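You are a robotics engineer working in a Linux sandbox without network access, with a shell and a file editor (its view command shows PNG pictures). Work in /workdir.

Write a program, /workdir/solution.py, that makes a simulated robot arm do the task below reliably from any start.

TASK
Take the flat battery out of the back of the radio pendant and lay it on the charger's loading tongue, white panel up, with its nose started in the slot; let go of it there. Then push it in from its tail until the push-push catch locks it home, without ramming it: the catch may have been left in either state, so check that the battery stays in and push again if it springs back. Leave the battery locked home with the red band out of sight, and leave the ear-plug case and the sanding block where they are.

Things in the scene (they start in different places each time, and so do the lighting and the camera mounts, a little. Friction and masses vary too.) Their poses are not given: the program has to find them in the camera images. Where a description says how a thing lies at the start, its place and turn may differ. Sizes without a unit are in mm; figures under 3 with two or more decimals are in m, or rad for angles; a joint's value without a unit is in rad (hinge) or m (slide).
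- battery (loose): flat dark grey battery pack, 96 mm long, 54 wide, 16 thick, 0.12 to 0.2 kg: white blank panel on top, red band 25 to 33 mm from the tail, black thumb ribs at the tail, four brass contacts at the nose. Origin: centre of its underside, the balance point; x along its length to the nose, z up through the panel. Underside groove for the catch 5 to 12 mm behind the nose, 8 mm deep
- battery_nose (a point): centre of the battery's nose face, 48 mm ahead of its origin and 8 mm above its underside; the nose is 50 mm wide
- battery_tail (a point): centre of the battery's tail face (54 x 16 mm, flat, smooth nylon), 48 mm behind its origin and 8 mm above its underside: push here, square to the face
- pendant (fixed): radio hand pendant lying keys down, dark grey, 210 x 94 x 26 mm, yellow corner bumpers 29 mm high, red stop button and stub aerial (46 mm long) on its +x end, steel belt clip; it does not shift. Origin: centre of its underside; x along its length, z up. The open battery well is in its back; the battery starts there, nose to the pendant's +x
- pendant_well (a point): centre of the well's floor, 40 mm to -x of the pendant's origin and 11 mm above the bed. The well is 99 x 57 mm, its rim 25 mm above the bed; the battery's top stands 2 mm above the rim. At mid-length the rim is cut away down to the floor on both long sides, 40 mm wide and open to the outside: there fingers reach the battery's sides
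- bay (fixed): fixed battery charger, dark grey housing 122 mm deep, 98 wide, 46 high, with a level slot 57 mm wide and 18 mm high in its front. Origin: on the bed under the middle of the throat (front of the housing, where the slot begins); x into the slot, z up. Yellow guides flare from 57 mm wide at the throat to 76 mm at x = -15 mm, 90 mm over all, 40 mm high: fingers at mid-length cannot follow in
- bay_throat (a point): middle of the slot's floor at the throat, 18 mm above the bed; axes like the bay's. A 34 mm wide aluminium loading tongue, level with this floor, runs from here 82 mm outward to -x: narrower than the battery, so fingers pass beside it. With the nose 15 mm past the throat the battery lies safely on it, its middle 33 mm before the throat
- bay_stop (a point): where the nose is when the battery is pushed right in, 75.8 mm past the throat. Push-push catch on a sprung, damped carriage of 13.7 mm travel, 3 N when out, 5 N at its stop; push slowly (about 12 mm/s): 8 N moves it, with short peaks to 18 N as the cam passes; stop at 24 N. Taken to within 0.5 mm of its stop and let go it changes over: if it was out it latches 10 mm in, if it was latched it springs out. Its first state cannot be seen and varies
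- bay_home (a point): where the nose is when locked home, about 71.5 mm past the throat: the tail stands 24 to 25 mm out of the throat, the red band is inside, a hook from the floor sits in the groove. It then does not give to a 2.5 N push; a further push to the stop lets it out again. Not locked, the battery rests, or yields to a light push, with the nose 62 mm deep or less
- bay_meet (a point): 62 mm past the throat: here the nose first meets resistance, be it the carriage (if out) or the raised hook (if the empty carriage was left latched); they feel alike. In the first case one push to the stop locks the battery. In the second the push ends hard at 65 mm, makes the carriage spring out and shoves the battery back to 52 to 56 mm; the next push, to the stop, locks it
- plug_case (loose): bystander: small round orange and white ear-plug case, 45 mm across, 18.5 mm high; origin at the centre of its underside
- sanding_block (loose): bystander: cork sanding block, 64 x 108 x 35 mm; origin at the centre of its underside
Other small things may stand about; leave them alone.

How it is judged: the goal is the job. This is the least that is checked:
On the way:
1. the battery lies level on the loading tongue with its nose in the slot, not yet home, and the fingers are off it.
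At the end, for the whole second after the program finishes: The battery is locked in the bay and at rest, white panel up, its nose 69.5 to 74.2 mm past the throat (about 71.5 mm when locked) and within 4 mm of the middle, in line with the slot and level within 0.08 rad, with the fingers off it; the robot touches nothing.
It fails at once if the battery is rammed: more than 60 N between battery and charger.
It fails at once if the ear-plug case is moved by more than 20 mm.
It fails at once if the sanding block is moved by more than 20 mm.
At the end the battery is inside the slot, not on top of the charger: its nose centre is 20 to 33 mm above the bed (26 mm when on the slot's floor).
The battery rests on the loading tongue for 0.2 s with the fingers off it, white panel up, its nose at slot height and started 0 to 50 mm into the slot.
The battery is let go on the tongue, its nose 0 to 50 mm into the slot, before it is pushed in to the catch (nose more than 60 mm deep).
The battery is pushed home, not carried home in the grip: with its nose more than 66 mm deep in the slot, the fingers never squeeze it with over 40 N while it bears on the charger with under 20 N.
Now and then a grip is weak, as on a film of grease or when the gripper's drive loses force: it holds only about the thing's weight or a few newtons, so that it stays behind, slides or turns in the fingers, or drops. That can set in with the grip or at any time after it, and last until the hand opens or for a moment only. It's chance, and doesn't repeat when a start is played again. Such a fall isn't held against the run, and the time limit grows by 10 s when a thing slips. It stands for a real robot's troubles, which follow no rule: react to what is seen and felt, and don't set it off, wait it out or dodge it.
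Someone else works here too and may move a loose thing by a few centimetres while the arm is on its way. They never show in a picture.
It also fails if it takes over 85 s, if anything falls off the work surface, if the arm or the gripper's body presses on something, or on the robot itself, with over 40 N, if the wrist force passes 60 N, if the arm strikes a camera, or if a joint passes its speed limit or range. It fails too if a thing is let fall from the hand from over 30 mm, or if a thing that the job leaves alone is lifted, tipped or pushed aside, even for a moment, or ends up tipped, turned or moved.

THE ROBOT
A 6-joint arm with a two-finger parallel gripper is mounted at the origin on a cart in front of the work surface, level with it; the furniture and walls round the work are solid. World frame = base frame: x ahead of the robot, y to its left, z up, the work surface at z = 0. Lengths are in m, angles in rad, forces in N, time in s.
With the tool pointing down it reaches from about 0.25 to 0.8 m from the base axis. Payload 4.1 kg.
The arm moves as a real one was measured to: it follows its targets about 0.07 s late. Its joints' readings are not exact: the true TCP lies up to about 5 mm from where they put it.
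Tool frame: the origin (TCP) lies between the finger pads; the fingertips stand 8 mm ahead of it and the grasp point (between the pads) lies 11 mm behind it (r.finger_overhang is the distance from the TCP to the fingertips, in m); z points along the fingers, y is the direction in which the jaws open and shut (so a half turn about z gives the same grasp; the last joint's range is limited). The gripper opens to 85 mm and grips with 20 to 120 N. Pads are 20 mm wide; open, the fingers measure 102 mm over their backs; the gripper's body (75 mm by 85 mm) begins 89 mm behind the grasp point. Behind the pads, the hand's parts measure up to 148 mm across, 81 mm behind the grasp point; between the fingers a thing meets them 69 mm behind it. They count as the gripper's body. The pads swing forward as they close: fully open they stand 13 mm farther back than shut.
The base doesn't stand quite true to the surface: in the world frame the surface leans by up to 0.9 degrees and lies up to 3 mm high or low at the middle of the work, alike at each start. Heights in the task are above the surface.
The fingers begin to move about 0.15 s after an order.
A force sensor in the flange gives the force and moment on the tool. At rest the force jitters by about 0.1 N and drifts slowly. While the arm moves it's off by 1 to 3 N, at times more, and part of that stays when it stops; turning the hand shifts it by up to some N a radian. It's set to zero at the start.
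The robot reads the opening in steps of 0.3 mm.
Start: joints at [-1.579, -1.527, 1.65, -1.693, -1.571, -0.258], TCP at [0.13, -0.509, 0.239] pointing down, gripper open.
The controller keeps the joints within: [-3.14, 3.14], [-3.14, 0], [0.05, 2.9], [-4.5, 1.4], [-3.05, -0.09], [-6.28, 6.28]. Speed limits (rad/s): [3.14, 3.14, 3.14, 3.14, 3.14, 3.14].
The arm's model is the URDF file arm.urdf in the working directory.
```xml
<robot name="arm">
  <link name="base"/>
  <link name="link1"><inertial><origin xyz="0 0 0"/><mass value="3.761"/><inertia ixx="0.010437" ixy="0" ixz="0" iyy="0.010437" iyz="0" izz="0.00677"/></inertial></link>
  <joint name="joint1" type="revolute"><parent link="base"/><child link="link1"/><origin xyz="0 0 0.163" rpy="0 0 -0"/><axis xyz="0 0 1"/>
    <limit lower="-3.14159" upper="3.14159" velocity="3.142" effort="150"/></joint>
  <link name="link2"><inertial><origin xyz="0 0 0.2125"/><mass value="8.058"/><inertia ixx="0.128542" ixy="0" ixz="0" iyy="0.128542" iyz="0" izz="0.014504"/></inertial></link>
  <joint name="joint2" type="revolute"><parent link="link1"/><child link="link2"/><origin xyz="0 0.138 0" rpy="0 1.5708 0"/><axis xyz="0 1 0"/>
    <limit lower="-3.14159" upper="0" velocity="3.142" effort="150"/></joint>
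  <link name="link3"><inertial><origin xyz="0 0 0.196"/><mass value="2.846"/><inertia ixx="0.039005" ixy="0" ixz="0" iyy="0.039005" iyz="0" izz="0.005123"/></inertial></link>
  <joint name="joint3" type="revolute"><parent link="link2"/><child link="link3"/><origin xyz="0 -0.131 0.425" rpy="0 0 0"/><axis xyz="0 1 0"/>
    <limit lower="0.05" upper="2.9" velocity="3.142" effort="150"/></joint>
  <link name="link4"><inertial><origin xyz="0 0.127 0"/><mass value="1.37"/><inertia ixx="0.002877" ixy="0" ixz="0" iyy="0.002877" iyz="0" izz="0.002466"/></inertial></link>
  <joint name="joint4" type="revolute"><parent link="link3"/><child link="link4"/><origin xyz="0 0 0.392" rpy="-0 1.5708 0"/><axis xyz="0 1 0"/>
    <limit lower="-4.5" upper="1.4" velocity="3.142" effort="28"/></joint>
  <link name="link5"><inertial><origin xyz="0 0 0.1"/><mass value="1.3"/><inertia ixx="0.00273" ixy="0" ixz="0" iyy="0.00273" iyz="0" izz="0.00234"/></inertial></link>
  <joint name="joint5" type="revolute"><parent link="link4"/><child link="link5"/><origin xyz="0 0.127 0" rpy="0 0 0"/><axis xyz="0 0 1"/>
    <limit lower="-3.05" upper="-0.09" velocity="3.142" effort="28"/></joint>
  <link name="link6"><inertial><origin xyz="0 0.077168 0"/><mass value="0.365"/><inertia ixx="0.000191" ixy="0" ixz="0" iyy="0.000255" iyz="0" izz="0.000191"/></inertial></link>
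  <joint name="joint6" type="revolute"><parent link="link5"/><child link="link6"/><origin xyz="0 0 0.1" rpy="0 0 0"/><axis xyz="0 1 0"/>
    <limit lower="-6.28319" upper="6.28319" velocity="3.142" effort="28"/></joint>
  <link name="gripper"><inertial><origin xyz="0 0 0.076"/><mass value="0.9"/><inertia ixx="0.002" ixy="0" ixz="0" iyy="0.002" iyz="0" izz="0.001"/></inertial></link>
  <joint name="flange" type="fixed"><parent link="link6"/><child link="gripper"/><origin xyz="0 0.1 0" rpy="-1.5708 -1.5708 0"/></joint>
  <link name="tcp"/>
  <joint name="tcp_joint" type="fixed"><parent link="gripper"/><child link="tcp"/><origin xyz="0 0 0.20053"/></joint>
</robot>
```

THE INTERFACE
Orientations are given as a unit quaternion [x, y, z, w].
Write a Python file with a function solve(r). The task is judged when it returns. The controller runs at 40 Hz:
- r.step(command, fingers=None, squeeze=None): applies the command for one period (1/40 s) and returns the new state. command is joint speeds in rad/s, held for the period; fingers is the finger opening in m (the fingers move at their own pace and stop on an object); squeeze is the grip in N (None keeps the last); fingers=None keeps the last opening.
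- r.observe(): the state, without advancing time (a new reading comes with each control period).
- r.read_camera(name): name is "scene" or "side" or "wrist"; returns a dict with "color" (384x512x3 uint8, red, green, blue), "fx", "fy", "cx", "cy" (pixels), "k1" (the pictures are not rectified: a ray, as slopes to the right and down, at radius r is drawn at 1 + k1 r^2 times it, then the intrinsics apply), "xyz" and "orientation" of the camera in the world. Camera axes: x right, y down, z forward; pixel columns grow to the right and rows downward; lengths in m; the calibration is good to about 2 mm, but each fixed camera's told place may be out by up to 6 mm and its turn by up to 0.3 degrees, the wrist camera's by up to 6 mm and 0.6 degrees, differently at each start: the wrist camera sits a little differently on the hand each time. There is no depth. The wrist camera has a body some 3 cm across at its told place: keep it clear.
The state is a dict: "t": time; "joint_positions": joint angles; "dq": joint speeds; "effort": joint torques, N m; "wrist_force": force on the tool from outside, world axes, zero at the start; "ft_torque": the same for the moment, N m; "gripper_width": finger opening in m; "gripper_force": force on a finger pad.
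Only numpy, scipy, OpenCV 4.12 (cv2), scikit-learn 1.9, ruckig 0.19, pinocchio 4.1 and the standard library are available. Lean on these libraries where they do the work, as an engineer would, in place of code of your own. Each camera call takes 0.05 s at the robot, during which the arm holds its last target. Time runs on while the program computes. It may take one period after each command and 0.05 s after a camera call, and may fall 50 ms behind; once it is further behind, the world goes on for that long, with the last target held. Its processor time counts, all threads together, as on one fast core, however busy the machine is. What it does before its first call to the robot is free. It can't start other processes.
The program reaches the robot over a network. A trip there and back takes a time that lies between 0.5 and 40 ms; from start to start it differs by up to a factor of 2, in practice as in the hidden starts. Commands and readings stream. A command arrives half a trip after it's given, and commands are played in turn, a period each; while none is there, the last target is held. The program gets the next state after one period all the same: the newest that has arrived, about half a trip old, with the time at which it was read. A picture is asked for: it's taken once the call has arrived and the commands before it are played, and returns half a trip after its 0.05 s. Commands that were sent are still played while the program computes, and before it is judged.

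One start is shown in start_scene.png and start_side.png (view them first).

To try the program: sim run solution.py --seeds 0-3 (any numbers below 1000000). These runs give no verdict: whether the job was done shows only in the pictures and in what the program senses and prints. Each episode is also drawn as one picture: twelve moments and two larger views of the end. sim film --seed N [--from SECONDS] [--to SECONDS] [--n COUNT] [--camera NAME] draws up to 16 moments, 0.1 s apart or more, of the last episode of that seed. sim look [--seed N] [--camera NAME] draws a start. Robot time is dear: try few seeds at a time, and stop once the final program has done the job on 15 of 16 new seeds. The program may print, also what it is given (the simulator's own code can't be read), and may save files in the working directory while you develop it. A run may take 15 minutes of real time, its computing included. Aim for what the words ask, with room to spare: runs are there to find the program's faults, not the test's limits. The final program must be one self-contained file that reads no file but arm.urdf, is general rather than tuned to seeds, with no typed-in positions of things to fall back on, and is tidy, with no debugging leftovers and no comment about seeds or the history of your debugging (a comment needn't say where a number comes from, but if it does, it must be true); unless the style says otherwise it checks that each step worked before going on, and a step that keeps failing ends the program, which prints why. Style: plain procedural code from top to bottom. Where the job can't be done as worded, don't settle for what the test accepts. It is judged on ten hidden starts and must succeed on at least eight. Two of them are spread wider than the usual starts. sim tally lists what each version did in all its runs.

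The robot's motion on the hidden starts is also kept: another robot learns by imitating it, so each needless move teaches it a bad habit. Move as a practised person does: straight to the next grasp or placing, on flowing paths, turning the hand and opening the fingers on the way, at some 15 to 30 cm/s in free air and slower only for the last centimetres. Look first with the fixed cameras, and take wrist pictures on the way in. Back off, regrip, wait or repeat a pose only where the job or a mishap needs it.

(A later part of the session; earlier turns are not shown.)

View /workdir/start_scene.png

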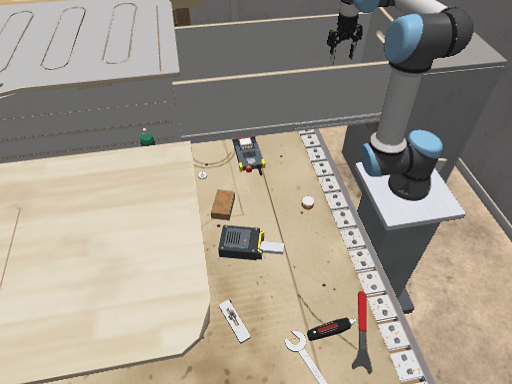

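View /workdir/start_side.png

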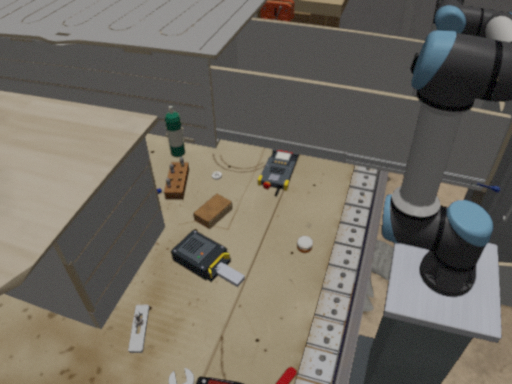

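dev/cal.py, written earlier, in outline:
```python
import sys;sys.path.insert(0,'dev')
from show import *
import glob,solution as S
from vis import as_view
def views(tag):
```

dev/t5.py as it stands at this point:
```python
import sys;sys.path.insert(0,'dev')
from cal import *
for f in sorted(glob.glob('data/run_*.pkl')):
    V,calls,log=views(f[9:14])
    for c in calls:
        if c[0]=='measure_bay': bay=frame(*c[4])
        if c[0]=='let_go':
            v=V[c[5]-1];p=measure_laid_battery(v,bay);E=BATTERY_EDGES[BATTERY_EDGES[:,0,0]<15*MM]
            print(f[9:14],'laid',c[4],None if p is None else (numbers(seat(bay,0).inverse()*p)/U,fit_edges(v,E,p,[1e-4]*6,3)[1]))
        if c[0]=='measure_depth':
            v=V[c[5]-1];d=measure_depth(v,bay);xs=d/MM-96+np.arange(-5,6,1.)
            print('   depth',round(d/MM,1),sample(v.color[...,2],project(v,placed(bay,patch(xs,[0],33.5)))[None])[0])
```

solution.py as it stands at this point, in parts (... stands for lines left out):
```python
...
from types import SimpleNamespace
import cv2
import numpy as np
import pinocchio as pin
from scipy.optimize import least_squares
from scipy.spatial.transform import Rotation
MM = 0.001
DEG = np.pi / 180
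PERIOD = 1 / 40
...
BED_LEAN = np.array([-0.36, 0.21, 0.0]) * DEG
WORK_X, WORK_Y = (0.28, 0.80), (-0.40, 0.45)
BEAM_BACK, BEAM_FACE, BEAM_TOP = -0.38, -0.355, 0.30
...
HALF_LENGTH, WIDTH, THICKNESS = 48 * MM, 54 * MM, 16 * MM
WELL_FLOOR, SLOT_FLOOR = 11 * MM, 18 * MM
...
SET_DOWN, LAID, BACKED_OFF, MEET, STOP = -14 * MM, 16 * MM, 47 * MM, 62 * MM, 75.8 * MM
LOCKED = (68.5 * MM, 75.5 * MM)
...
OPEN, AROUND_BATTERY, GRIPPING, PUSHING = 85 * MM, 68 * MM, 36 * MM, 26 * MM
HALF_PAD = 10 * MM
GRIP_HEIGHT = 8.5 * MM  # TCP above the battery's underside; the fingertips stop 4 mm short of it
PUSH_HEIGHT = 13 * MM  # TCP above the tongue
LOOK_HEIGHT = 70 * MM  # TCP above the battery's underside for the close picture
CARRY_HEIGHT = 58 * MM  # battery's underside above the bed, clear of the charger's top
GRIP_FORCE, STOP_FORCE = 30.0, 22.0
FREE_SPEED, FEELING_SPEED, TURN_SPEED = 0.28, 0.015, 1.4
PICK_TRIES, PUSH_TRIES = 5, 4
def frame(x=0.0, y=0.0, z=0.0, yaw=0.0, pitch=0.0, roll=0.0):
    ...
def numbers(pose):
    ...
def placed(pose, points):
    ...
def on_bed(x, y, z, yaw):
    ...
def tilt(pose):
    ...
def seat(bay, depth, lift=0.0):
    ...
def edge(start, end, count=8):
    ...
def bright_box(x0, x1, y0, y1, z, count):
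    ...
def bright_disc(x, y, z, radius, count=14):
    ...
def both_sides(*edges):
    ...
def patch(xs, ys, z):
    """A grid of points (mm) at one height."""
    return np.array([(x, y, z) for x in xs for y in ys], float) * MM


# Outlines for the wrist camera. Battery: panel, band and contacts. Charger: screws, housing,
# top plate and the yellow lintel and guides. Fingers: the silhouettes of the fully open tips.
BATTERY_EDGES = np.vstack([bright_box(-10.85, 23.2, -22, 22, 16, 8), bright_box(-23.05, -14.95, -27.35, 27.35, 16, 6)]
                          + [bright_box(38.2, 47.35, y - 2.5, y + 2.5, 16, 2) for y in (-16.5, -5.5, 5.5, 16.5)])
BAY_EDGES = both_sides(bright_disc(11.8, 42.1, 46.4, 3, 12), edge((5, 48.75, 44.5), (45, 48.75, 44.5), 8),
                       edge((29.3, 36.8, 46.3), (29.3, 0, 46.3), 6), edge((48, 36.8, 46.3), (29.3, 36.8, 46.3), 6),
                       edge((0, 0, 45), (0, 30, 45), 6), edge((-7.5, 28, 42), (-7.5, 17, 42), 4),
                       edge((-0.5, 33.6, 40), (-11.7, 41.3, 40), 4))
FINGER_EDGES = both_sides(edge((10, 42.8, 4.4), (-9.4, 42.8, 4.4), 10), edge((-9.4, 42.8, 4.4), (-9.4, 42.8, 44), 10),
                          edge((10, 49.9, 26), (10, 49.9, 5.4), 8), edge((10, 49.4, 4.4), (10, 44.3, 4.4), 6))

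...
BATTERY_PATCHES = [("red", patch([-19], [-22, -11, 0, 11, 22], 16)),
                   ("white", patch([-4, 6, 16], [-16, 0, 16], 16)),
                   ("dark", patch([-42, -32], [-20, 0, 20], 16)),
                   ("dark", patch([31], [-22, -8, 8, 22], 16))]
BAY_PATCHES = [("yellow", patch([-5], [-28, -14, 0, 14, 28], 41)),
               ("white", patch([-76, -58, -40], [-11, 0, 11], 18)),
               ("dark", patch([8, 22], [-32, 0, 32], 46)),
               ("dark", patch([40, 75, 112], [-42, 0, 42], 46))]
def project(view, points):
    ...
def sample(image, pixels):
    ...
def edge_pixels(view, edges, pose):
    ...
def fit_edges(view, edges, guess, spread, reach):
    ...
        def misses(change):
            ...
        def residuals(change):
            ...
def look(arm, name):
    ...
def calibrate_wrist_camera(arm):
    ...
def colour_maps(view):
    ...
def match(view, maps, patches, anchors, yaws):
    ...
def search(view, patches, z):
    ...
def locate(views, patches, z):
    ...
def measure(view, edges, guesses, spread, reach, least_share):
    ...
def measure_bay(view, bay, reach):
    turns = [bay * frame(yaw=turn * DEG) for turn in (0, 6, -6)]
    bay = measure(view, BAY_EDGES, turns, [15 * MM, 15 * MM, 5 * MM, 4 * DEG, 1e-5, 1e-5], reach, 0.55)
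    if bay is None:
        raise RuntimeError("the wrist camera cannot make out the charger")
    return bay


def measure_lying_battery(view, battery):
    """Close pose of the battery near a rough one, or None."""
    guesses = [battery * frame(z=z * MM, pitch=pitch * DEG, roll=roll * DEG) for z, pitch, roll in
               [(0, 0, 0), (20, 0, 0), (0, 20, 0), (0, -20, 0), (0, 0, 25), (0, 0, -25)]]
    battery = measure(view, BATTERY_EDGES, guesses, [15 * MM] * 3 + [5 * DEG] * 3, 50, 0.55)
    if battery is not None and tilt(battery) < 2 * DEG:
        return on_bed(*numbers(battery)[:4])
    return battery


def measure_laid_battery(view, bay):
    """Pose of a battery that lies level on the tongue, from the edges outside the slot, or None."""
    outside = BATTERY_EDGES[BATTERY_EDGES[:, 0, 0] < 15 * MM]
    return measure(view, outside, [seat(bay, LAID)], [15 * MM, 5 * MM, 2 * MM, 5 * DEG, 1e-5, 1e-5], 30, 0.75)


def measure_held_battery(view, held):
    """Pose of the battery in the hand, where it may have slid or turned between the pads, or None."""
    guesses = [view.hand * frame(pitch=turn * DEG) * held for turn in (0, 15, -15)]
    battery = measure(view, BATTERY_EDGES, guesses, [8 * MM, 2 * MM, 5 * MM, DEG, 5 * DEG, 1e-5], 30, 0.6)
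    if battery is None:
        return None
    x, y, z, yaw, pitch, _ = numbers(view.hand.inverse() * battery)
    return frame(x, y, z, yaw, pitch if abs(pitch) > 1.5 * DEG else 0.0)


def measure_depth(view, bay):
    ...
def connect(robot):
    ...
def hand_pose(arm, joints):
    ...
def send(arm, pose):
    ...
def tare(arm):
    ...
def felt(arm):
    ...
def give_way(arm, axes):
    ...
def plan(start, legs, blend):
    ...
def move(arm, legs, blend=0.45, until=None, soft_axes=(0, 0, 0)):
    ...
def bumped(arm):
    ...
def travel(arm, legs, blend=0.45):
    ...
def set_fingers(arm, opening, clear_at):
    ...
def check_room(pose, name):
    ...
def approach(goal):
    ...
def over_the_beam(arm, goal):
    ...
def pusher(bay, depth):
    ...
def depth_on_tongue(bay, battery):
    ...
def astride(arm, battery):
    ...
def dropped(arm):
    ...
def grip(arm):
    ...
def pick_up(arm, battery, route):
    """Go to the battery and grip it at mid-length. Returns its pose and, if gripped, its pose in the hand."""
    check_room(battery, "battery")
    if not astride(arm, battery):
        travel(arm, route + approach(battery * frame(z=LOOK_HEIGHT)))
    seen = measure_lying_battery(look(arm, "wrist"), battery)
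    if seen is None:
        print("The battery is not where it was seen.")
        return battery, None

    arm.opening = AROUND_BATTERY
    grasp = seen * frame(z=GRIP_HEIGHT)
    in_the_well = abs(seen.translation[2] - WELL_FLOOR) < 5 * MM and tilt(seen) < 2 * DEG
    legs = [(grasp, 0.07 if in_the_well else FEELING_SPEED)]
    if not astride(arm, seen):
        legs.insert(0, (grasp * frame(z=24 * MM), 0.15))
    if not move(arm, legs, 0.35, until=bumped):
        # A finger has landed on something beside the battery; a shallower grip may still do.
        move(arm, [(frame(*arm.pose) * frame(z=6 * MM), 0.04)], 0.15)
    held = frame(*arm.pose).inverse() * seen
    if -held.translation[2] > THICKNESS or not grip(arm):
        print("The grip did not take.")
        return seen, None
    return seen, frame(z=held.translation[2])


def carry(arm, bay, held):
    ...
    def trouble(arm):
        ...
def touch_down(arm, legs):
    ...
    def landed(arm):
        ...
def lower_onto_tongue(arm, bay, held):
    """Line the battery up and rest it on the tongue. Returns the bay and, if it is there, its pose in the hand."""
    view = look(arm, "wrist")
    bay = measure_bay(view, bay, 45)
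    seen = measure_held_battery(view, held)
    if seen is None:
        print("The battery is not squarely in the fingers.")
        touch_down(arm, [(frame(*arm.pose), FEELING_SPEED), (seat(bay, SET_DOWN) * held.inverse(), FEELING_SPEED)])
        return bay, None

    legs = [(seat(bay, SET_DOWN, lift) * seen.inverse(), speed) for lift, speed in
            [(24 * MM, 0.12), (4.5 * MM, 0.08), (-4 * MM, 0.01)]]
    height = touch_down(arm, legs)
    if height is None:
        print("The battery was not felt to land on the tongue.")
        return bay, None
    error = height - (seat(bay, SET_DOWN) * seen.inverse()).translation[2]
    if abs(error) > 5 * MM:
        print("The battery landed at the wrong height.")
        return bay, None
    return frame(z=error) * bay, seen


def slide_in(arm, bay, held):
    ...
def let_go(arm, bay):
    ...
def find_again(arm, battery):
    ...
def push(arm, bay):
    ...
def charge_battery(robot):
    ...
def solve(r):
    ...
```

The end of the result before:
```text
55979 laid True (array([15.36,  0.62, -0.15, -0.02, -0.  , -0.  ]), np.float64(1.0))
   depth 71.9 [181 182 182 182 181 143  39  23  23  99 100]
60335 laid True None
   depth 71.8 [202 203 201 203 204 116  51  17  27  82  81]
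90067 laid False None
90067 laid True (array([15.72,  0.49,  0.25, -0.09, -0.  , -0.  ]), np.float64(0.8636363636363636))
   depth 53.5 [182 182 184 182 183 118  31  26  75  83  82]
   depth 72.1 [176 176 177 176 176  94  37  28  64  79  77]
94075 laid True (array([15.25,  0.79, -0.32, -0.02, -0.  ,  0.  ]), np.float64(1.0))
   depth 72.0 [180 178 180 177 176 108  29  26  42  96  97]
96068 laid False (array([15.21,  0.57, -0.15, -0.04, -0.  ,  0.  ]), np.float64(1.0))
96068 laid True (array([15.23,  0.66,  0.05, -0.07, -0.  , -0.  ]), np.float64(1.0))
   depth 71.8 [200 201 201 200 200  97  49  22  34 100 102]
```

```bash
cd /workdir; cat > dev/t6.py <<'E'
import sys;sys.path.insert(0,'dev')
from cal import *
ims=[]
for t in ('60335','90067'):
    V,calls,log=views(t)
    bay=frame(*[c for c in calls if c[0]=='measure_bay'][0][4]);c=[c for c in calls if c[0]=='let_go'][-1];v=V[c[5]-1]
    E=BATTERY_EDGES[BATTERY_EDGES[:,0,0]<15*MM]
    p,s=fit_edges(v,E,seat(bay,LAID),[15 * MM, 5 * MM, 2 * MM, 5 * DEG, 1e-5, 1e-5],30);print(numbers(seat(bay,0).inverse()*p)/U,s,resid(v,E,p))
    im=cv2.resize(v.color,None,fx=3,fy=3)
    for u in project(v,placed(p,E[:,0])): cv2.circle(im,tuple(np.round(u*3+1).astype(int)),2,(0,255,255),-1)
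    ims.append(im[:750,450:1200,::-1])
cv2.imwrite('/tmp/a.png',np.hstack(ims))
E
python3 dev/t6.py
```

View /tmp/a.png

```text
[15.56  0.74  0.03 -0.13 -0.   -0.  ] 0.7272727272727273 [-0.13  0.09  0.06 -0.13  0.05  0.11  0.05  0.13  0.12  0.04  0.08 -0.04  0.04 -0.05  0.02  0.13  0.07  0.09 -0.11 -0.05 -0.12 -0.26 -0.03 -0.18 -0.11 -0.27   nan   nan
   nan   nan   nan   nan -0.04 -0.19 -0.08 -0.18  0.02 -0.14   nan   nan   nan   nan   nan   nan]
[15.87  0.54  0.22 -0.13 -0.   -0.  ] 0.8636363636363636 [ 0.02  0.01  0.01  0.09  0.08  0.08  0.06  0.06  0.2   0.12  0.1   0.03  0.09 -0.02  0.08 -0.11  0.2   0.13  0.17  0.11 -0.04 -0.1  -0.13 -0.15 -0.21 -0.25 -0.06 -0.13
   nan   nan   nan   nan -0.1  -0.17 -0.22  0.04  0.03 -0.02 -0.08 -0.02  0.02 -0.28   nan   nan]
```

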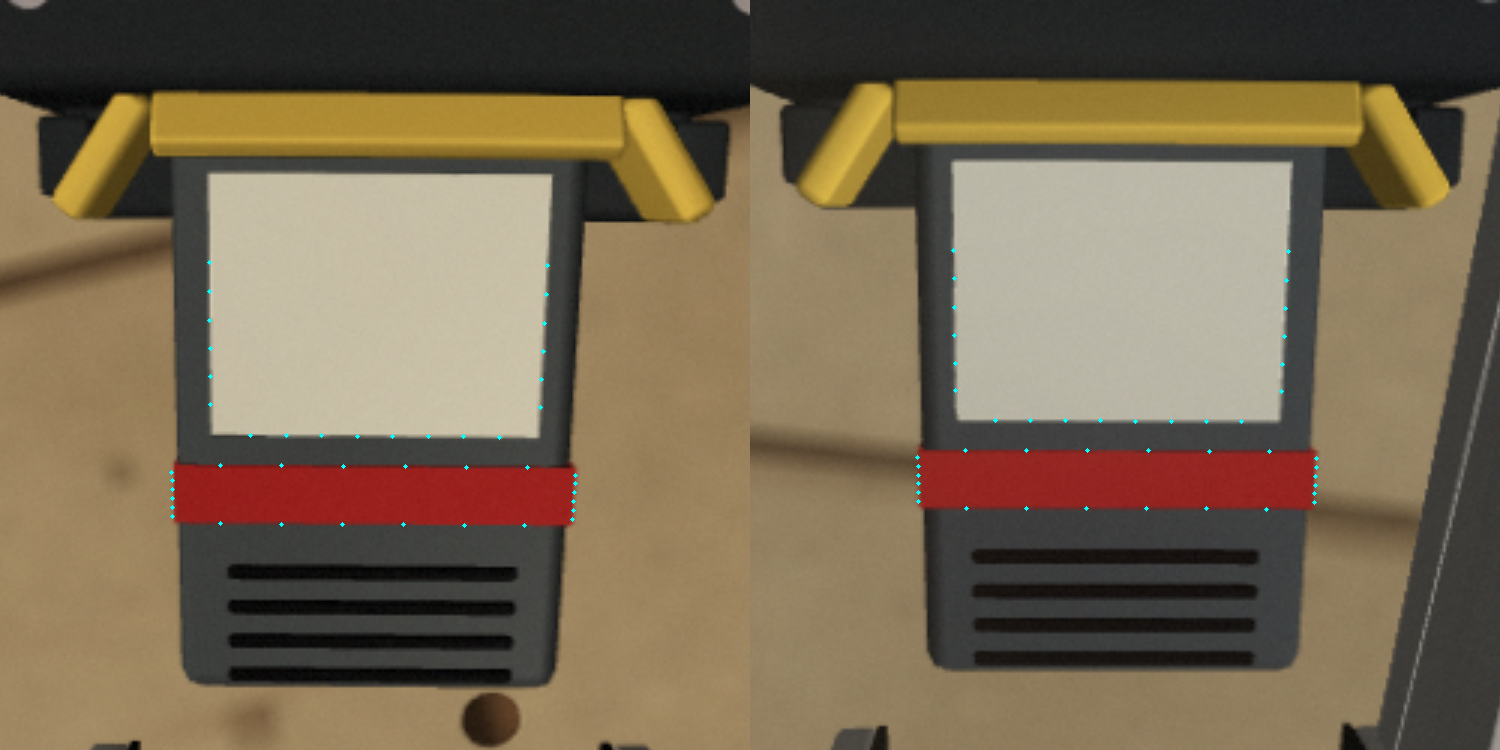

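```bash
cd /workdir; python3 - <<'E'
s=open('solution.py').read()
a='''bright_box(-10.85, 23.2, -22, 22, 16, 8), bright_box(-23.05, -14.95, -27.35, 27.35, 16, 6)]
'''
assert a in s
s=s.replace(a,'''bright_box(-10.85, 23.2, -22, 22, 16, 8),
                           edge((-15, -27, 16), (-15, 27, 16), 10), edge((-23, 27, 16), (-23, -27, 16), 10)]
''')
open('solution.py','w').write(s)
E
python3 dev/t5.py | grep laid; python3 - <<'E'
import sys;sys.path.insert(0,'dev')
from cal import *
for f in sorted(glob.glob('data/run_*.pkl')):
    V,calls,log=views(f[9:14])
    c=[c for c in calls if c[0]=='measure_lying_battery'][0];g=frame(*c[4]);p,s=fit_edges(V[c[5]-1],BATTERY_EDGES,g*frame(.012,-.012,.003,.06),[15*MM]*3+[5*DEG]*3,50)
    c=[c for c in calls if c[0]=='measure_held_battery'][0];v=V[c[5]-1];q,s2=fit_edges(v,BATTERY_EDGES,v.hand*frame(z=-.0085),[8 * MM, 2 * MM, 5 * MM, DEG, 5 * DEG, 1e-5],30)
    print(numbers(g.inverse()*p)/U,s,numbers(v.hand.inverse()*q)/U,s2)
E
cat solution.py; awk 'length>120' solution.py
```

```text
55979 laid True (array([15.41,  0.65,  0.09, -0.08, -0.  , -0.  ]), np.float64(1.0))
60335 laid True (array([15.88,  0.62,  0.48, -0.05, -0.  , -0.  ]), np.float64(1.0))
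90067 laid False (array([-0.96,  0.51,  0.43, -0.21, -0.  , -0.  ]), np.float64(1.0))
90067 laid True (array([15.77,  0.5 ,  0.45, -0.09, -0.  , -0.  ]), np.float64(1.0))
94075 laid True (array([15.32,  0.81,  0.04, -0.02, -0.  , -0.  ]), np.float64(1.0))
96068 laid False (array([15.28,  0.57,  0.13,  0.02, -0.  ,  0.  ]), np.float64(1.0))
96068 laid True (array([15.26,  0.66,  0.31, -0.05,  0.  , -0.  ]), np.float64(1.0))
[ 0.02 -0.07  0.03  0.05 -0.7  -0.88] 1.0 [-0.49  0.06 -9.37 -0.06 -0.61 -0.  ] 1.0
[ 0.07 -0.03  0.21  0.01 -0.13 -1.05] 1.0 [-0.01  0.14 -8.9  -0.09 -0.13 -0.  ] 1.0
[ 0.08  0.04  0.14 -0.03 -0.22 -0.24] 1.0 [ 0.28  0.06 -8.99  0.01 -0.04 -0.  ] 1.0
[ 0.   -0.05  0.07  0.01 -0.02 -0.71] 1.0 [-0.17 -0.02 -9.58 -0.    0.16 -0.  ] 1.0
[ 0.08 -0.04  0.22  0.03 -0.65 -0.54] 1.0 [-0.38  0.05 -9.32 -0.08 -0.32 -0.  ] 1.0
"""Take the battery out of the pendant, lay it on the charger's tongue and push it home.

The fixed cameras find the battery and the charger roughly. The wrist camera, whose mount
is first corrected against the fingertips, measures them closely. Contact is made by feel.

The hand's frame has its origin at the TCP, x towards the wrist camera and z up the fingers,
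so a hand that holds the battery has the battery's axes. Lengths are in m unless marked.
"""
from types import SimpleNamespace

import cv2
import numpy as np
import pinocchio as pin
from scipy.optimize import least_squares
from scipy.spatial.transform import Rotation

MM = 0.001
DEG = np.pi / 180
PERIOD = 1 / 40

# The cell: the bench's lean (a rotation vector), the area that is searched, and the beam
# that runs between the start pose and the work.
BED_LEAN = np.array([-0.36, 0.21, 0.0]) * DEG
WORK_X, WORK_Y = (0.28, 0.80), (-0.40, 0.45)
BEAM_BACK, BEAM_FACE, BEAM_TOP = -0.38, -0.355, 0.30

# The battery and the charger.
HALF_LENGTH, WIDTH, THICKNESS = 48 * MM, 54 * MM, 16 * MM
WELL_FLOOR, SLOT_FLOOR = 11 * MM, 18 * MM
# Depths of the nose past the throat.
SET_DOWN, LAID, BACKED_OFF, MEET, STOP = -14 * MM, 16 * MM, 47 * MM, 62 * MM, 75.8 * MM
LOCKED = (68.5 * MM, 75.5 * MM)

# The hand.
OPEN, AROUND_BATTERY, GRIPPING, PUSHING = 85 * MM, 68 * MM, 36 * MM, 26 * MM
HALF_PAD = 10 * MM
GRIP_HEIGHT = 8.5 * MM  # TCP above the battery's underside; the fingertips stop 4 mm short of it
PUSH_HEIGHT = 13 * MM  # TCP above the tongue
LOOK_HEIGHT = 70 * MM  # TCP above the battery's underside for the close picture
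CARRY_HEIGHT = 58 * MM  # battery's underside above the bed, clear of the charger's top
GRIP_FORCE, STOP_FORCE = 30.0, 22.0
FREE_SPEED, FEELING_SPEED, TURN_SPEED = 0.28, 0.015, 1.4
PICK_TRIES, PUSH_TRIES = 5, 4


# ---------------------------------------------------------------- frames

def frame(x=0.0, y=0.0, z=0.0, yaw=0.0, pitch=0.0, roll=0.0):
    return pin.SE3(pin.rpy.rpyToMatrix(roll, pitch, yaw), np.array([x, y, z], float))


def numbers(pose):
    """The arguments of frame() that give this pose."""
    return np.r_[pose.translation, pin.rpy.matrixToRpy(pose.rotation)[::-1]]


def placed(pose, points):
    return points @ pose.rotation.T + pose.translation


def on_bed(x, y, z, yaw):
    """A pose that lies level with the bench."""
    return pin.SE3(pin.exp3(BED_LEAN) @ frame(yaw=yaw).rotation, np.array([x, y, z], float))


def tilt(pose):
    return np.arccos(min(pose.rotation[:, 2] @ pin.exp3(BED_LEAN)[:, 2], 1.0))


def seat(bay, depth, lift=0.0):
    """Pose of a battery on the tongue with its nose at this depth."""
    return bay * frame(x=depth - HALF_LENGTH, z=SLOT_FLOOR + lift)


# ---------------------------------------------------------------- what things look like

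def edge(start, end, count=8):
    """Short steps along a straight edge (mm). Its bright side is on the left as the camera sees it."""
    start, end = np.array(start, float), np.array(end, float)
    points = start + np.linspace(0.12, 0.88, count)[:, None] * (end - start)
    return np.stack([points, points + 0.01 * (end - start)], axis=1) * MM


def bright_box(x0, x1, y0, y1, z, count):
    corners = [(x0, y0, z), (x1, y0, z), (x1, y1, z), (x0, y1, z)]
    return np.vstack([edge(corners[i - 1], corners[i], count) for i in range(4)])


def bright_disc(x, y, z, radius, count=14):
    turn = np.linspace(0, 2 * np.pi, count, endpoint=False)[:, None] + [0, 0.05]
    return np.stack([x + radius * np.cos(turn), y + radius * np.sin(turn), z + 0 * turn], axis=2) * MM


def both_sides(*edges):
    """The edges and their mirror images across y = 0."""
    left = np.vstack(edges)
    return np.vstack([left, left[:, ::-1] * [1, -1, 1]])


def patch(xs, ys, z):
    """A grid of points (mm) at one height."""
    return np.array([(x, y, z) for x in xs for y in ys], float) * MM


# Outlines for the wrist camera. Battery: panel, band and contacts. Charger: screws, housing,
# top plate and the yellow lintel and guides. Fingers: the silhouettes of the fully open tips.
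BATTERY_EDGES = np.vstack([bright_box(-10.85, 23.2, -22, 22, 16, 8),
                           edge((-15, -27, 16), (-15, 27, 16), 10), edge((-23, 27, 16), (-23, -27, 16), 10)]
                          + [bright_box(38.2, 47.35, y - 2.5, y + 2.5, 16, 2) for y in (-16.5, -5.5, 5.5, 16.5)])
BAY_EDGES = both_sides(bright_disc(11.8, 42.1, 46.4, 3, 12), edge((5, 48.75, 44.5), (45, 48.75, 44.5), 8),
                       edge((29.3, 36.8, 46.3), (29.3, 0, 46.3), 6), edge((48, 36.8, 46.3), (29.3, 36.8, 46.3), 6),
                       edge((0, 0, 45), (0, 30, 45), 6), edge((-7.5, 28, 42), (-7.5, 17, 42), 4),
                       edge((-0.5, 33.6, 40), (-11.7, 41.3, 40), 4))
FINGER_EDGES = both_sides(edge((10, 42.8, 4.4), (-9.4, 42.8, 4.4), 10), edge((-9.4, 42.8, 4.4), (-9.4, 42.8, 44), 10),
                          edge((10, 49.9, 26), (10, 49.9, 5.4), 8), edge((10, 49.4, 4.4), (10, 44.3, 4.4), 6))

# Colour patches for the rough search, which starts from the first of them.
BATTERY_PATCHES = [("red", patch([-19], [-22, -11, 0, 11, 22], 16)),
                   ("white", patch([-4, 6, 16], [-16, 0, 16], 16)),
                   ("dark", patch([-42, -32], [-20, 0, 20], 16)),
                   ("dark", patch([31], [-22, -8, 8, 22], 16))]
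BAY_PATCHES = [("yellow", patch([-5], [-28, -14, 0, 14, 28], 41)),
               ("white", patch([-76, -58, -40], [-11, 0, 11], 18)),
               ("dark", patch([8, 22], [-32, 0, 32], 46)),
               ("dark", patch([40, 75, 112], [-42, 0, 42], 46))]


# ---------------------------------------------------------------- seeing

def project(view, points):
    local = (points - view.pose.translation) @ view.pose.rotation
    slopes = local[..., :2] / local[..., 2:]
    radius2 = slopes[..., :1] ** 2 + slopes[..., 1:] ** 2
    return slopes * (1 + view.k1 * radius2) * view.focal + view.centre


def sample(image, pixels):
    """Image values at a 2-D array of pixel positions."""
    return cv2.remap(image, pixels.astype(np.float32), None, cv2.INTER_LINEAR, borderMode=cv2.BORDER_REPLICATE)


def edge_pixels(view, edges, pose):
    """Where the edges are drawn, and their normals from the bright side to the dark."""
    ends = project(view, placed(pose, edges))
    along = ends[:, 1] - ends[:, 0]
    along /= np.linalg.norm(along, axis=1, keepdims=True)
    return ends[:, 0], along[:, ::-1] * [-1, 1]


def fit_edges(view, edges, guess, spread, reach):
    """Pose of an edge model in a picture, and the share of its edges that were found there.

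    The model is looked for up to `reach` pixels from `guess`; `spread` says how far
    (x, y, z, yaw, pitch, roll), in the model's own axes, may be expected to differ.
    """
    image = cv2.GaussianBlur(view.color[..., 0].astype(np.float32), (0, 0), 0.8)
    pixels, normals = edge_pixels(view, edges, guess)
    steps = np.arange(-reach, reach + 1, 2.5)
    shifts = np.stack(np.meshgrid(steps, steps), axis=2).reshape(-1, 1, 2)
    contrast = sample(image, pixels - 2.5 * normals + shifts) - sample(image, pixels + 2.5 * normals + shifts)
    shift = shifts[np.clip(contrast, -30, 30).sum(axis=1).argmax()]

    change = np.zeros(6)
    for span in (7, 4, 2):
        pixels, normals = edge_pixels(view, edges, guess * frame(*change * spread))
        pixels, shift = pixels + shift, 0
        offsets = np.arange(-span, span + 0.1, 0.25)
        across = pixels[:, None] + offsets[:, None] * normals[:, None]
        drop = sample(image, across - 0.75 * normals[:, None]) - sample(image, across + 0.75 * normals[:, None])
        peak = drop.max(axis=1, keepdims=True)
        near = abs(offsets - offsets[drop.argmax(axis=1), None]) < 1.6
        weights = np.maximum(drop - 0.6 * peak, 0) * near + 1e-9
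        found = pixels + normals * (weights @ offsets / weights.sum(axis=1))[:, None]
        shown = ((pixels > 3) & (pixels < np.array(image.shape[::-1]) - 4)).all(axis=1)
        clear = shown & (peak[:, 0] > 6)

        def misses(change):
            drawn = project(view, placed(guess * frame(*change * spread), edges[:, 0]))
            return ((drawn - found) * normals).sum(axis=1)[clear]

        def residuals(change):
            miss, scale = misses(change), span / 4
            return np.r_[np.sign(miss) * scale * np.sqrt(np.log1p((miss / scale) ** 2)), 0.5 * change]

        change = least_squares(residuals, change, method="lm", ftol=1e-3).x
    share = (abs(misses(change)) < 0.8).sum() / max(shown.sum(), len(edges) / 2)
    return guess * frame(*change * spread), share


def look(arm, name):
    """A picture with its calibration; a wrist picture also tells where the hand was."""
    picture = arm.robot.read_camera(name)
    pose = pin.SE3(Rotation.from_quat(picture["orientation"]).as_matrix(), np.array(picture["xyz"], float))
    view = SimpleNamespace(color=picture["color"], pose=pose, k1=picture["k1"],
                           focal=np.array([picture["fx"], picture["fy"]]),
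                           centre=np.array([picture["cx"], picture["cy"]]))
    if name == "wrist":
        view.hand = pose * arm.told_mount.inverse()
        view.pose = view.hand * arm.mount
    return view


def calibrate_wrist_camera(arm):
    """Find where the camera really sits on the resting hand, from how it sees the open fingers."""
    view, hand = look(arm, "wrist"), frame(*arm.pose)
    fingers, share = fit_edges(view, FINGER_EDGES, hand, [4 * MM] * 3 + [0.5 * DEG, 0.1 * DEG, 0.1 * DEG], 28)
    if share < 0.6:
        raise RuntimeError("the wrist camera does not show the fingers")
    arm.told_mount, arm.mount = hand.inverse() * view.pose, fingers.inverse() * view.pose


def colour_maps(view):
    """How red, yellow, white and dark each pixel is, from 0 to 1, against the colour of the bench."""
    bench = project(view, patch(np.linspace(*WORK_X, 30) / MM, np.linspace(*WORK_Y, 40) / MM, 0))
    bench = bench[((bench > 0) & (bench < view.color.shape[1::-1])).all(axis=1)]
    if len(bench) == 0:
        raise RuntimeError("a camera does not show the bench")
    light = np.median(sample(view.color, bench[None])[0], axis=0).astype(np.float32)
    red, green, blue = cv2.split(view.color / light)
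    maps = {"red": (red - green - 0.1) / 0.3, "yellow": (green - blue - 0.08) / 0.25,
            "white": (blue - 1.05) / 0.25, "dark": (0.92 - red) / 0.2}
    return {colour: np.clip(values, 0, 1) for colour, values in maps.items()}


def match(view, maps, patches, anchors, yaws):
    """Scores from 0 to 1 for the first patch's centre at every anchor, with every yaw."""
    turns = Rotation.from_euler("z", yaws[:, None]).as_matrix()
    score = 1.0
    for colour, points in patches:
        offsets = (points - patches[0][1].mean(axis=0)) @ turns.transpose(0, 2, 1)
        values = sample(maps[colour], project(view, anchors[:, None] + offsets.reshape(-1, 3)))
        score = score * values.reshape(len(anchors), len(yaws), -1).mean(axis=2)
    return score ** (1 / len(patches))


def search(view, patches, z):
    """Rough (score, x, y, yaw) of a level thing whose origin is at height z."""
    maps = colour_maps(view)
    colour, centre = patches[0][0], patches[0][1].mean(axis=0)
    grid = np.stack(np.meshgrid(np.arange(*WORK_X, 5 * MM), np.arange(*WORK_Y, 5 * MM), z + centre[2]), axis=3)[:, :, 0]
    pixels = project(view, grid)
    shown = ((pixels > 0) & (pixels < view.color.shape[1::-1])).all(axis=2)
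    strength = (sample(maps[colour], pixels) * shown).ravel()
    anchors = grid.reshape(-1, 3)[np.argsort(-strength)[:np.clip((strength > 0.3).sum(), 1, 500)]]
    yaws = np.arange(-180, 180, 10) * DEG
    scores = match(view, maps, patches, anchors, yaws)
    i, j = np.unravel_index(scores.argmax(), scores.shape)

    anchors, yaws = anchors[i] + patch(range(-8, 9, 2), range(-8, 9, 2), 0), yaws[j] + np.arange(-16, 17, 2) * DEG
    scores = match(view, maps, patches, anchors, yaws)
    weights = np.exp((scores - scores.max()) / 0.03)
    anchor = np.average(anchors, axis=0, weights=weights.sum(axis=1))
    yaw = np.average(yaws, weights=weights.sum(axis=0))
    return (scores.max(), *(anchor - frame(yaw=yaw).rotation @ centre)[:2], yaw)


def locate(views, patches, z):
    """Rough pose from the views that agree with the clearest one, or None if none shows the thing."""
    found = np.array([search(view, patches, z) for view in views])
    best = found[found[:, 0].argmax()]
    if best[0] < 0.72:
        return None
    turn = (found[:, 3] - best[3] + np.pi) % (2 * np.pi) - np.pi
    agree = (np.linalg.norm(found[:, 1:3] - best[1:3], axis=1) < 30 * MM) & (abs(turn) < 15 * DEG)
    return on_bed(*found[agree, 1:3].mean(axis=0), z, best[3] + turn[agree].mean())


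def measure(view, edges, guesses, spread, reach, least_share):
    """The first good close fit that grows from one of the guesses, or None."""
    for pose in guesses:
        for _ in range(2):
            pose, share = fit_edges(view, edges, pose, spread, reach)
            if share >= least_share:
                return pose
    return None


def measure_bay(view, bay, reach):
    turns = [bay * frame(yaw=turn * DEG) for turn in (0, 6, -6)]
    bay = measure(view, BAY_EDGES, turns, [15 * MM, 15 * MM, 5 * MM, 4 * DEG, 1e-5, 1e-5], reach, 0.55)
    if bay is None:
        raise RuntimeError("the wrist camera cannot make out the charger")
    return bay


def measure_lying_battery(view, battery):
    """Close pose of the battery near a rough one, or None."""
    guesses = [battery * frame(z=z * MM, pitch=pitch * DEG, roll=roll * DEG) for z, pitch, roll in
               [(0, 0, 0), (20, 0, 0), (0, 20, 0), (0, -20, 0), (0, 0, 25), (0, 0, -25)]]
    battery = measure(view, BATTERY_EDGES, guesses, [15 * MM] * 3 + [5 * DEG] * 3, 50, 0.55)
    if battery is not None and tilt(battery) < 2 * DEG:
        return on_bed(*numbers(battery)[:4])
    return battery


def measure_laid_battery(view, bay):
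    """Pose of a battery that lies level on the tongue, from the edges outside the slot, or None."""
< truncated lines 310-355 >
...e() numbers, for one period."""
    joints, goal = arm.joints, frame(*pose)
    for _ in range(3):
        hand = hand_pose(arm, joints)
        error = np.r_[goal.translation - hand.translation, pin.log3(goal.rotation @ hand.rotation.T)]
        jacobian = pin.computeFrameJacobian(arm.model, arm.data, joints, arm.tcp, pin.LOCAL_WORLD_ALIGNED)
        joints = joints + np.linalg.solve(jacobian, error)
    speeds = (joints - arm.joints) / PERIOD
    if (abs(speeds) > 0.9 * arm.model.velocityLimit).any() or \
            (joints < arm.model.lowerPositionLimit).any() or (joints > arm.model.upperPositionLimit).any():
        raise RuntimeError("the path is beyond the arm's reach")
    arm.state = arm.robot.step(speeds, fingers=arm.opening, squeeze=GRIP_FORCE)
    arm.joints, arm.pose = joints, np.array(pose)
    arm.forces.append(arm.state["wrist_force"])


def tare(arm):
    arm.zero = np.mean(arm.forces[-4:], axis=0)


def felt(arm):
    """Force on the hand since the last tare, in the hand's axes."""
    return (arm.forces[-1] - arm.zero) @ frame(*arm.pose).rotation


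def give_way(arm, axes):
    """This period's small step that yields to firm contact along some of the hand's axes."""
    force = felt(arm) * axes
    excess = np.clip(force - np.clip(force, -3, 3), -25, 25)
    return np.r_[frame(*arm.pose).rotation @ excess * 0.3 * MM * PERIOD, 0, 0, 0]


def plan(start, legs, blend):
    """One pose per period along (pose, speed) legs, with corners and ends rounded over `blend` seconds."""
    times, corners = [0.0], [start]
    for pose, speed in legs:
        change = numbers(pose) - corners[-1]
        change[3:] = (change[3:] + np.pi) % (2 * np.pi) - np.pi
        times.append(times[-1] + max(np.linalg.norm(change[:3]) / speed, abs(change[3:]).max() / TURN_SPEED, 1e-6))
        corners.append(corners[-1] + change)
    window = np.hanning(round(blend / PERIOD) + 2)[1:-1]
    ticks = np.arange(2 - len(window), times[-1] / PERIOD + len(window)) * PERIOD
    return np.column_stack([np.convolve(np.interp(ticks, times, column), window / window.sum(), "valid")
                            for column in np.transpose(corners)])


def move(arm, legs, blend=0.45, until=None, soft_axes=(0, 0, 0)):
    """Follow the legs in one flowing path. Returns False if `until(arm)` cut it short."""
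    yielded = np.zeros(6)
    for pose in plan(arm.pose, legs, blend):
        before = arm.pose
        yielded += give_way(arm, soft_axes)
        send(arm, pose + yielded)
        if until is not None and until(arm):
            step = arm.pose - before
            for share in np.linspace(1, 0, 2 + int(np.linalg.norm(step[:3]) / MM))[1:-1]:
                send(arm, arm.pose + share * step)
            return False
    return True


def bumped(arm):
    """Whether the force has suddenly grown, as against the sensor's slow wander."""
    now, lately = arm.forces[-1] - arm.zero, np.median(arm.forces[-20:], axis=0) - arm.zero
    return np.linalg.norm(now - lately) > 14 and np.linalg.norm(now) > np.linalg.norm(lately)


def travel(arm, legs, blend=0.45):
    if not move(arm, legs, blend, until=bumped):
        raise RuntimeError("the hand ran into something")


def set_fingers(arm, opening, clear_at):
    """Send the fingers to an opening and wait until they have passed `clear_at` on their way."""
    arm.opening = opening
    for _ in range(round(1.5 / PERIOD)):
        if (arm.state["gripper_width"] - clear_at) * (opening - clear_at) > 0:
            return
        send(arm, arm.pose)
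    raise RuntimeError("the fingers do not move")


def check_room(pose, name):
    if pose.translation[1] < BEAM_FACE + 10 * MM:
        raise RuntimeError(f"the {name} lies under the beam, where the hand cannot get at it")


def approach(goal):
    """Legs to a goal: at full speed while the hand is clear of the beam, then feeling the way."""
    bulk = max(42 * MM, 68 * MM * abs(goal.rotation[1, 1]), -100 * MM * goal.rotation[1, 0])  # body, knuckle, camera
    short = BEAM_FACE + bulk - goal.translation[1]
    if short <= 0:
        return [(goal, FREE_SPEED)]
    return [(frame(y=short) * goal, FREE_SPEED), (goal, FEELING_SPEED)]


def over_the_beam(arm, goal):
    """Legs from the start behind the beam, up and across it, heading and turning towards the goal."""
    start, change = arm.pose, numbers(goal) - arm.pose
    turn = (change[3] + 30 * DEG) % (2 * np.pi) - 30 * DEG
    y = BEAM_FACE + 65 * MM
    share = min((y - start[1]) / change[1], 1.0)
    height, turned = BEAM_TOP + 50 * MM, max(share, 0.4) * turn
    before = frame(start[0] + 0.25 * share * change[0] + 30 * MM, BEAM_BACK - 75 * MM, height, start[3] + 0.3 * turned)
    after = frame(start[0] + share * change[0] + (1 - share) * 40 * MM, y, height, start[3] + turned)
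    return [(before, FREE_SPEED), (after, FREE_SPEED)]


# ---------------------------------------------------------------- the job

def pusher(bay, depth):
    """Pose of the hand when its fingers touch the tail of a battery at this depth."""
    return seat(bay, depth) * frame(x=-HALF_LENGTH - HALF_PAD, z=PUSH_HEIGHT)


def depth_on_tongue(bay, battery):
    """Depth of the nose if the battery lies on the tongue in line with the slot, else None."""
    x, y, z, yaw, pitch, roll = numbers(seat(bay, 0).inverse() * battery)
    lined_up = abs(y) < 7 * MM and abs(z) < 4 * MM and abs(yaw) < 10 * DEG and max(abs(pitch), abs(roll)) < 5 * DEG
    return x if lined_up and x > -35 * MM else None


def astride(arm, battery):
    """Whether the fingers are already down on both sides of the battery's middle."""
    x, y, z, yaw = numbers(battery.inverse() * frame(*arm.pose))[:4]
    return abs(x) < 8 * MM and abs(y) < 4 * MM and z < THICKNESS + 5 * MM and abs(yaw) < 5 * DEG


def dropped(arm):
    return arm.state["gripper_width"] < WIDTH - 9 * MM


def grip(arm):
    """Close on the battery, letting it centre the hand. True if it is firmly between the pads."""
    tare(arm)
    arm.opening = GRIPPING
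    firm = 0
    for _ in range(round(0.8 / PERIOD)):
        send(arm, arm.pose + give_way(arm, (0, 1, 1)))
        firm = firm + 1 if arm.state["gripper_force"] > GRIP_FORCE / 2 else 0
        if firm >= 4 or dropped(arm):
            break
    return firm >= 4 and -6 * MM < arm.state["gripper_width"] - WIDTH < 2 * MM


def pick_up(arm, battery, route):
    """Go to the battery and grip it at mid-length. Returns its pose and, if gripped, its pose in the hand."""
    check_room(battery, "battery")
    if not astride(arm, battery):
        travel(arm, route + approach(battery * frame(z=LOOK_HEIGHT)))
    seen = measure_lying_battery(look(arm, "wrist"), battery)
    if seen is None:
        print("The battery is not where it was seen.")
        return battery, None

    arm.opening = AROUND_BATTERY
    grasp = seen * frame(z=GRIP_HEIGHT)
    in_the_well = abs(seen.translation[2] - WELL_FLOOR) < 5 * MM and tilt(seen) < 2 * DEG
    legs = [(grasp, 0.07 if in_the_well else FEELING_SPEED)]
    if not astride(arm, seen):
        legs.insert(0, (grasp * frame(z=24 * MM), 0.15))
    if not move(arm, legs, 0.35, until=bumped):
        # A finger has landed on something beside the battery; a shallower grip may still do.
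        move(arm, [(frame(*arm.pose) * frame(z=6 * MM), 0.04)], 0.15)
    held = frame(*arm.pose).inverse() * seen
    if -held.translation[2] > THICKNESS or not grip(arm):
        print("The grip did not take.")
        return seen, None
    return seen, frame(z=held.translation[2])


def carry(arm, bay, held):
    """Lift the battery clear and bring it over the tongue. True if it arrives in the fingers."""
    def trouble(arm):
        risen = arm.pose[2] - start.translation[2]
        weak_at_lift_off = arm.state["gripper_force"] < GRIP_FORCE / 2 and risen < 14 * MM
        return weak_at_lift_off or dropped(arm) or (risen > 2 * MM and bumped(arm))

    start, hover = frame(*arm.pose), seat(bay, SET_DOWN - 4 * MM, CARRY_HEIGHT - SLOT_FLOOR) * held.inverse()
    free = start * frame(z=18 * MM)
    raised = frame(z=max(hover.translation[2] - free.translation[2], 10 * MM)) * free
    legs = [(free, 0.08), (raised, 0.2)] + approach(hover)
    if move(arm, legs, until=trouble):
        return True
    if dropped(arm):
        print("The battery slipped out of the fingers.")
    elif arm.pose[2] < free.translation[2] + 6 * MM:
        print("The battery did not come away firmly.")
        move(arm, [(start * frame(z=1 * MM), 0.06)], 0.2, until=bumped)
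    else:
        raise RuntimeError("the hand ran into something with the battery")
    return False


def touch_down(arm, legs):
    """Follow legs whose last is a slow descent, until the load lands. Returns the hand's height then, or None."""
    def landed(arm):
        return arm.pose[2] < slow_from and arm.forces[-1][2] - np.mean(arm.forces[-12:-7], axis=0)[2] > 4

    slow_from = legs[-2][0].translation[2]
    if move(arm, legs, 0.3, until=lambda arm: landed(arm) or bumped(arm) or dropped(arm)) or dropped(arm):
        return None
    return hand_pose(arm, arm.state["joint_positions"]).translation[2]


def lower_onto_tongue(arm, bay, held):
    """Line the battery up and rest it on the tongue. Returns the bay and, if it is there, its pose in the hand."""
    view = look(arm, "wrist")
    bay = measure_bay(view, bay, 45)
    seen = measure_held_battery(view, held)
    if seen is None:
        print("The battery is not squarely in the fingers.")
        touch_down(arm, [(frame(*arm.pose), FEELING_SPEED), (seat(bay, SET_DOWN) * held.inverse(), FEELING_SPEED)])
        return bay, None

    legs = [(seat(bay, SET_DOWN, lift) * seen.inverse(), speed) for lift, speed in
            [(24 * MM, 0.12), (4.5 * MM, 0.08), (-4 * MM, 0.01)]]
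    height = touch_down(arm, legs)
    if height is None:
        print("The battery was not felt to land on the tongue.")
        return bay, None
    error = height - (seat(bay, SET_DOWN) * seen.inverse()).translation[2]
    if abs(error) > 5 * MM:
        print("The battery landed at the wrong height.")
        return bay, None
    return frame(z=error) * bay, seen


def slide_in(arm, bay, held):
    """Slide the held battery along the tongue until its nose is started in the slot."""
    depth = (seat(bay, 0).inverse() * frame(*arm.pose) * held).translation[0]
    arm.zero = np.mean(arm.forces[-12:-7], axis=0)
    stages = [(depth + 3 * MM, 0.03), (max(depth + 3 * MM, 4 * MM), 0.025), (LAID, 0.035)]
    legs = [(seat(bay, min(stage, LAID), 0.7 * MM) * held.inverse(), speed) for stage, speed in stages]
    if not move(arm, legs, 0.25, until=lambda arm: felt(arm)[0] < -10, soft_axes=(0, 1, 1)):
        print("The nose caught at the mouth of the slot.")
        move(arm, [(frame(*arm.pose) * frame(x=-5 * MM), 0.03)], 0.2)


def let_go(arm, bay):
    """Release the battery and draw back behind its tail. True if it lies with its nose in the slot."""
    set_fingers(arm, AROUND_BATTERY, WIDTH + 4 * MM)
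    travel(arm, [(pusher(bay, LAID - 10 * MM), 0.18)], 0.35)
    battery = measure_laid_battery(look(arm, "wrist"), bay)
    depth = None if battery is None else depth_on_tongue(bay, battery)
    if depth is None or depth < LAID - 7 * MM:
        print("The battery is not lying with its nose in the slot.")
        return False
    print(f"Battery laid on the tongue, nose {depth / MM:.1f} mm in.")
    return True


def find_again(arm, battery):
    """After a mishap: open the hand and look for the battery, first between the fingers, then from above."""
    if not dropped(arm):
        set_fingers(arm, AROUND_BATTERY, WIDTH + 4 * MM)
        seen = measure_lying_battery(look(arm, "wrist"), battery) if astride(arm, battery) else None
        if seen is not None and astride(arm, seen):
            return seen

    arm.opening = AROUND_BATTERY
    clear = frame(*arm.pose) * frame(z=20 * MM)
    x, y, z, yaw = numbers(clear)[:4]
    travel(arm, [(clear, 0.12), (on_bed(x, y, max(z, 0.12), yaw), FREE_SPEED)], 0.35)
    battery = locate([look(arm, "wrist")], BATTERY_PATCHES, WELL_FLOOR)
    if battery is None:
        battery = locate([look(arm, "scene"), look(arm, "side")], BATTERY_PATCHES, WELL_FLOOR)
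    if battery is None:
        raise RuntimeError("the battery is nowhere to be seen with its white panel up")
    return battery


def push(arm, bay):
    """Push the tail until the battery goes no further, then draw back from it."""
    start = frame(*arm.pose)
    depth = first = (pusher(bay, 0).inverse() * start).translation[0]
    speed = 0.0
    tare(arm)
    while depth < STOP + 6 * MM and -felt(arm)[0] < STOP_FORCE:
        speed = min(speed + 0.25 * PERIOD,
                    np.interp(depth, [MEET - 8 * MM, MEET - 2 * MM], [0.04, 0.012]),
                    np.interp(-felt(arm)[0], [5, 8, 11, 16], [0.04, 0.012, 0.012, 0.004]))
        depth += speed * PERIOD
        send(arm, np.r_[placed(start, np.array([depth - first, 0, 0])), arm.pose[3:]])
    move(arm, [(pusher(bay, depth - 5 * MM), 0.025), (pusher(bay, min(BACKED_OFF, depth - 15 * MM)), 0.07)], 0.2)
    if depth < MEET - 3 * MM:
        raise RuntimeError("the battery jams in the slot before it reaches the catch")


def charge_battery(robot):
    arm = connect(robot)
    views = [look(arm, "scene"), look(arm, "side")]
    calibrate_wrist_camera(arm)
    bay, battery = locate(views, BAY_PATCHES, 0.0), locate(views, BATTERY_PATCHES, WELL_FLOOR)
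    if bay is None or battery is None:
        raise RuntimeError(f"the fixed cameras do not show the {'charger' if bay is None else 'battery'}")
    check_room(seat(bay, LAID), "charger")

    route = over_the_beam(arm, battery)
    for _ in range(PICK_TRIES):
        battery, held = pick_up(arm, battery, route)
        if held is not None:
            if depth_on_tongue(bay, battery) is not None:
                bay = measure_bay(look(arm, "wrist"), bay, 45)
            elif carry(arm, bay, held):
                bay, held = lower_onto_tongue(arm, bay, held)
            else:
                held = None
        if held is not None:
            slide_in(arm, bay, held)
            if let_go(arm, bay):
                break
        battery, route = find_again(arm, battery), []
    else:
        raise RuntimeError("the battery could not be laid on the tongue")

    set_fingers(arm, PUSHING, WIDTH - 8 * MM)
    for _ in range(PUSH_TRIES):
        push(arm, bay)
        view = look(arm, "wrist")
        depth = measure_depth(view, measure_bay(view, bay, 8))
        if LOCKED[0] < depth < LOCKED[1]:
            break
        print(f"The battery sprang back to {depth / MM:.1f} mm.")
    else:
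        raise RuntimeError("the catch does not lock")
    travel(arm, [(frame(*arm.pose) * frame(x=-15 * MM, z=45 * MM), 0.15)], 0.35)
    print(f"Battery locked home, nose {depth / MM:.1f} mm in.")


def solve(r):
    try:
        charge_battery(r)
    except RuntimeError as reason:
        print(f"Stopped: {reason}.")
```

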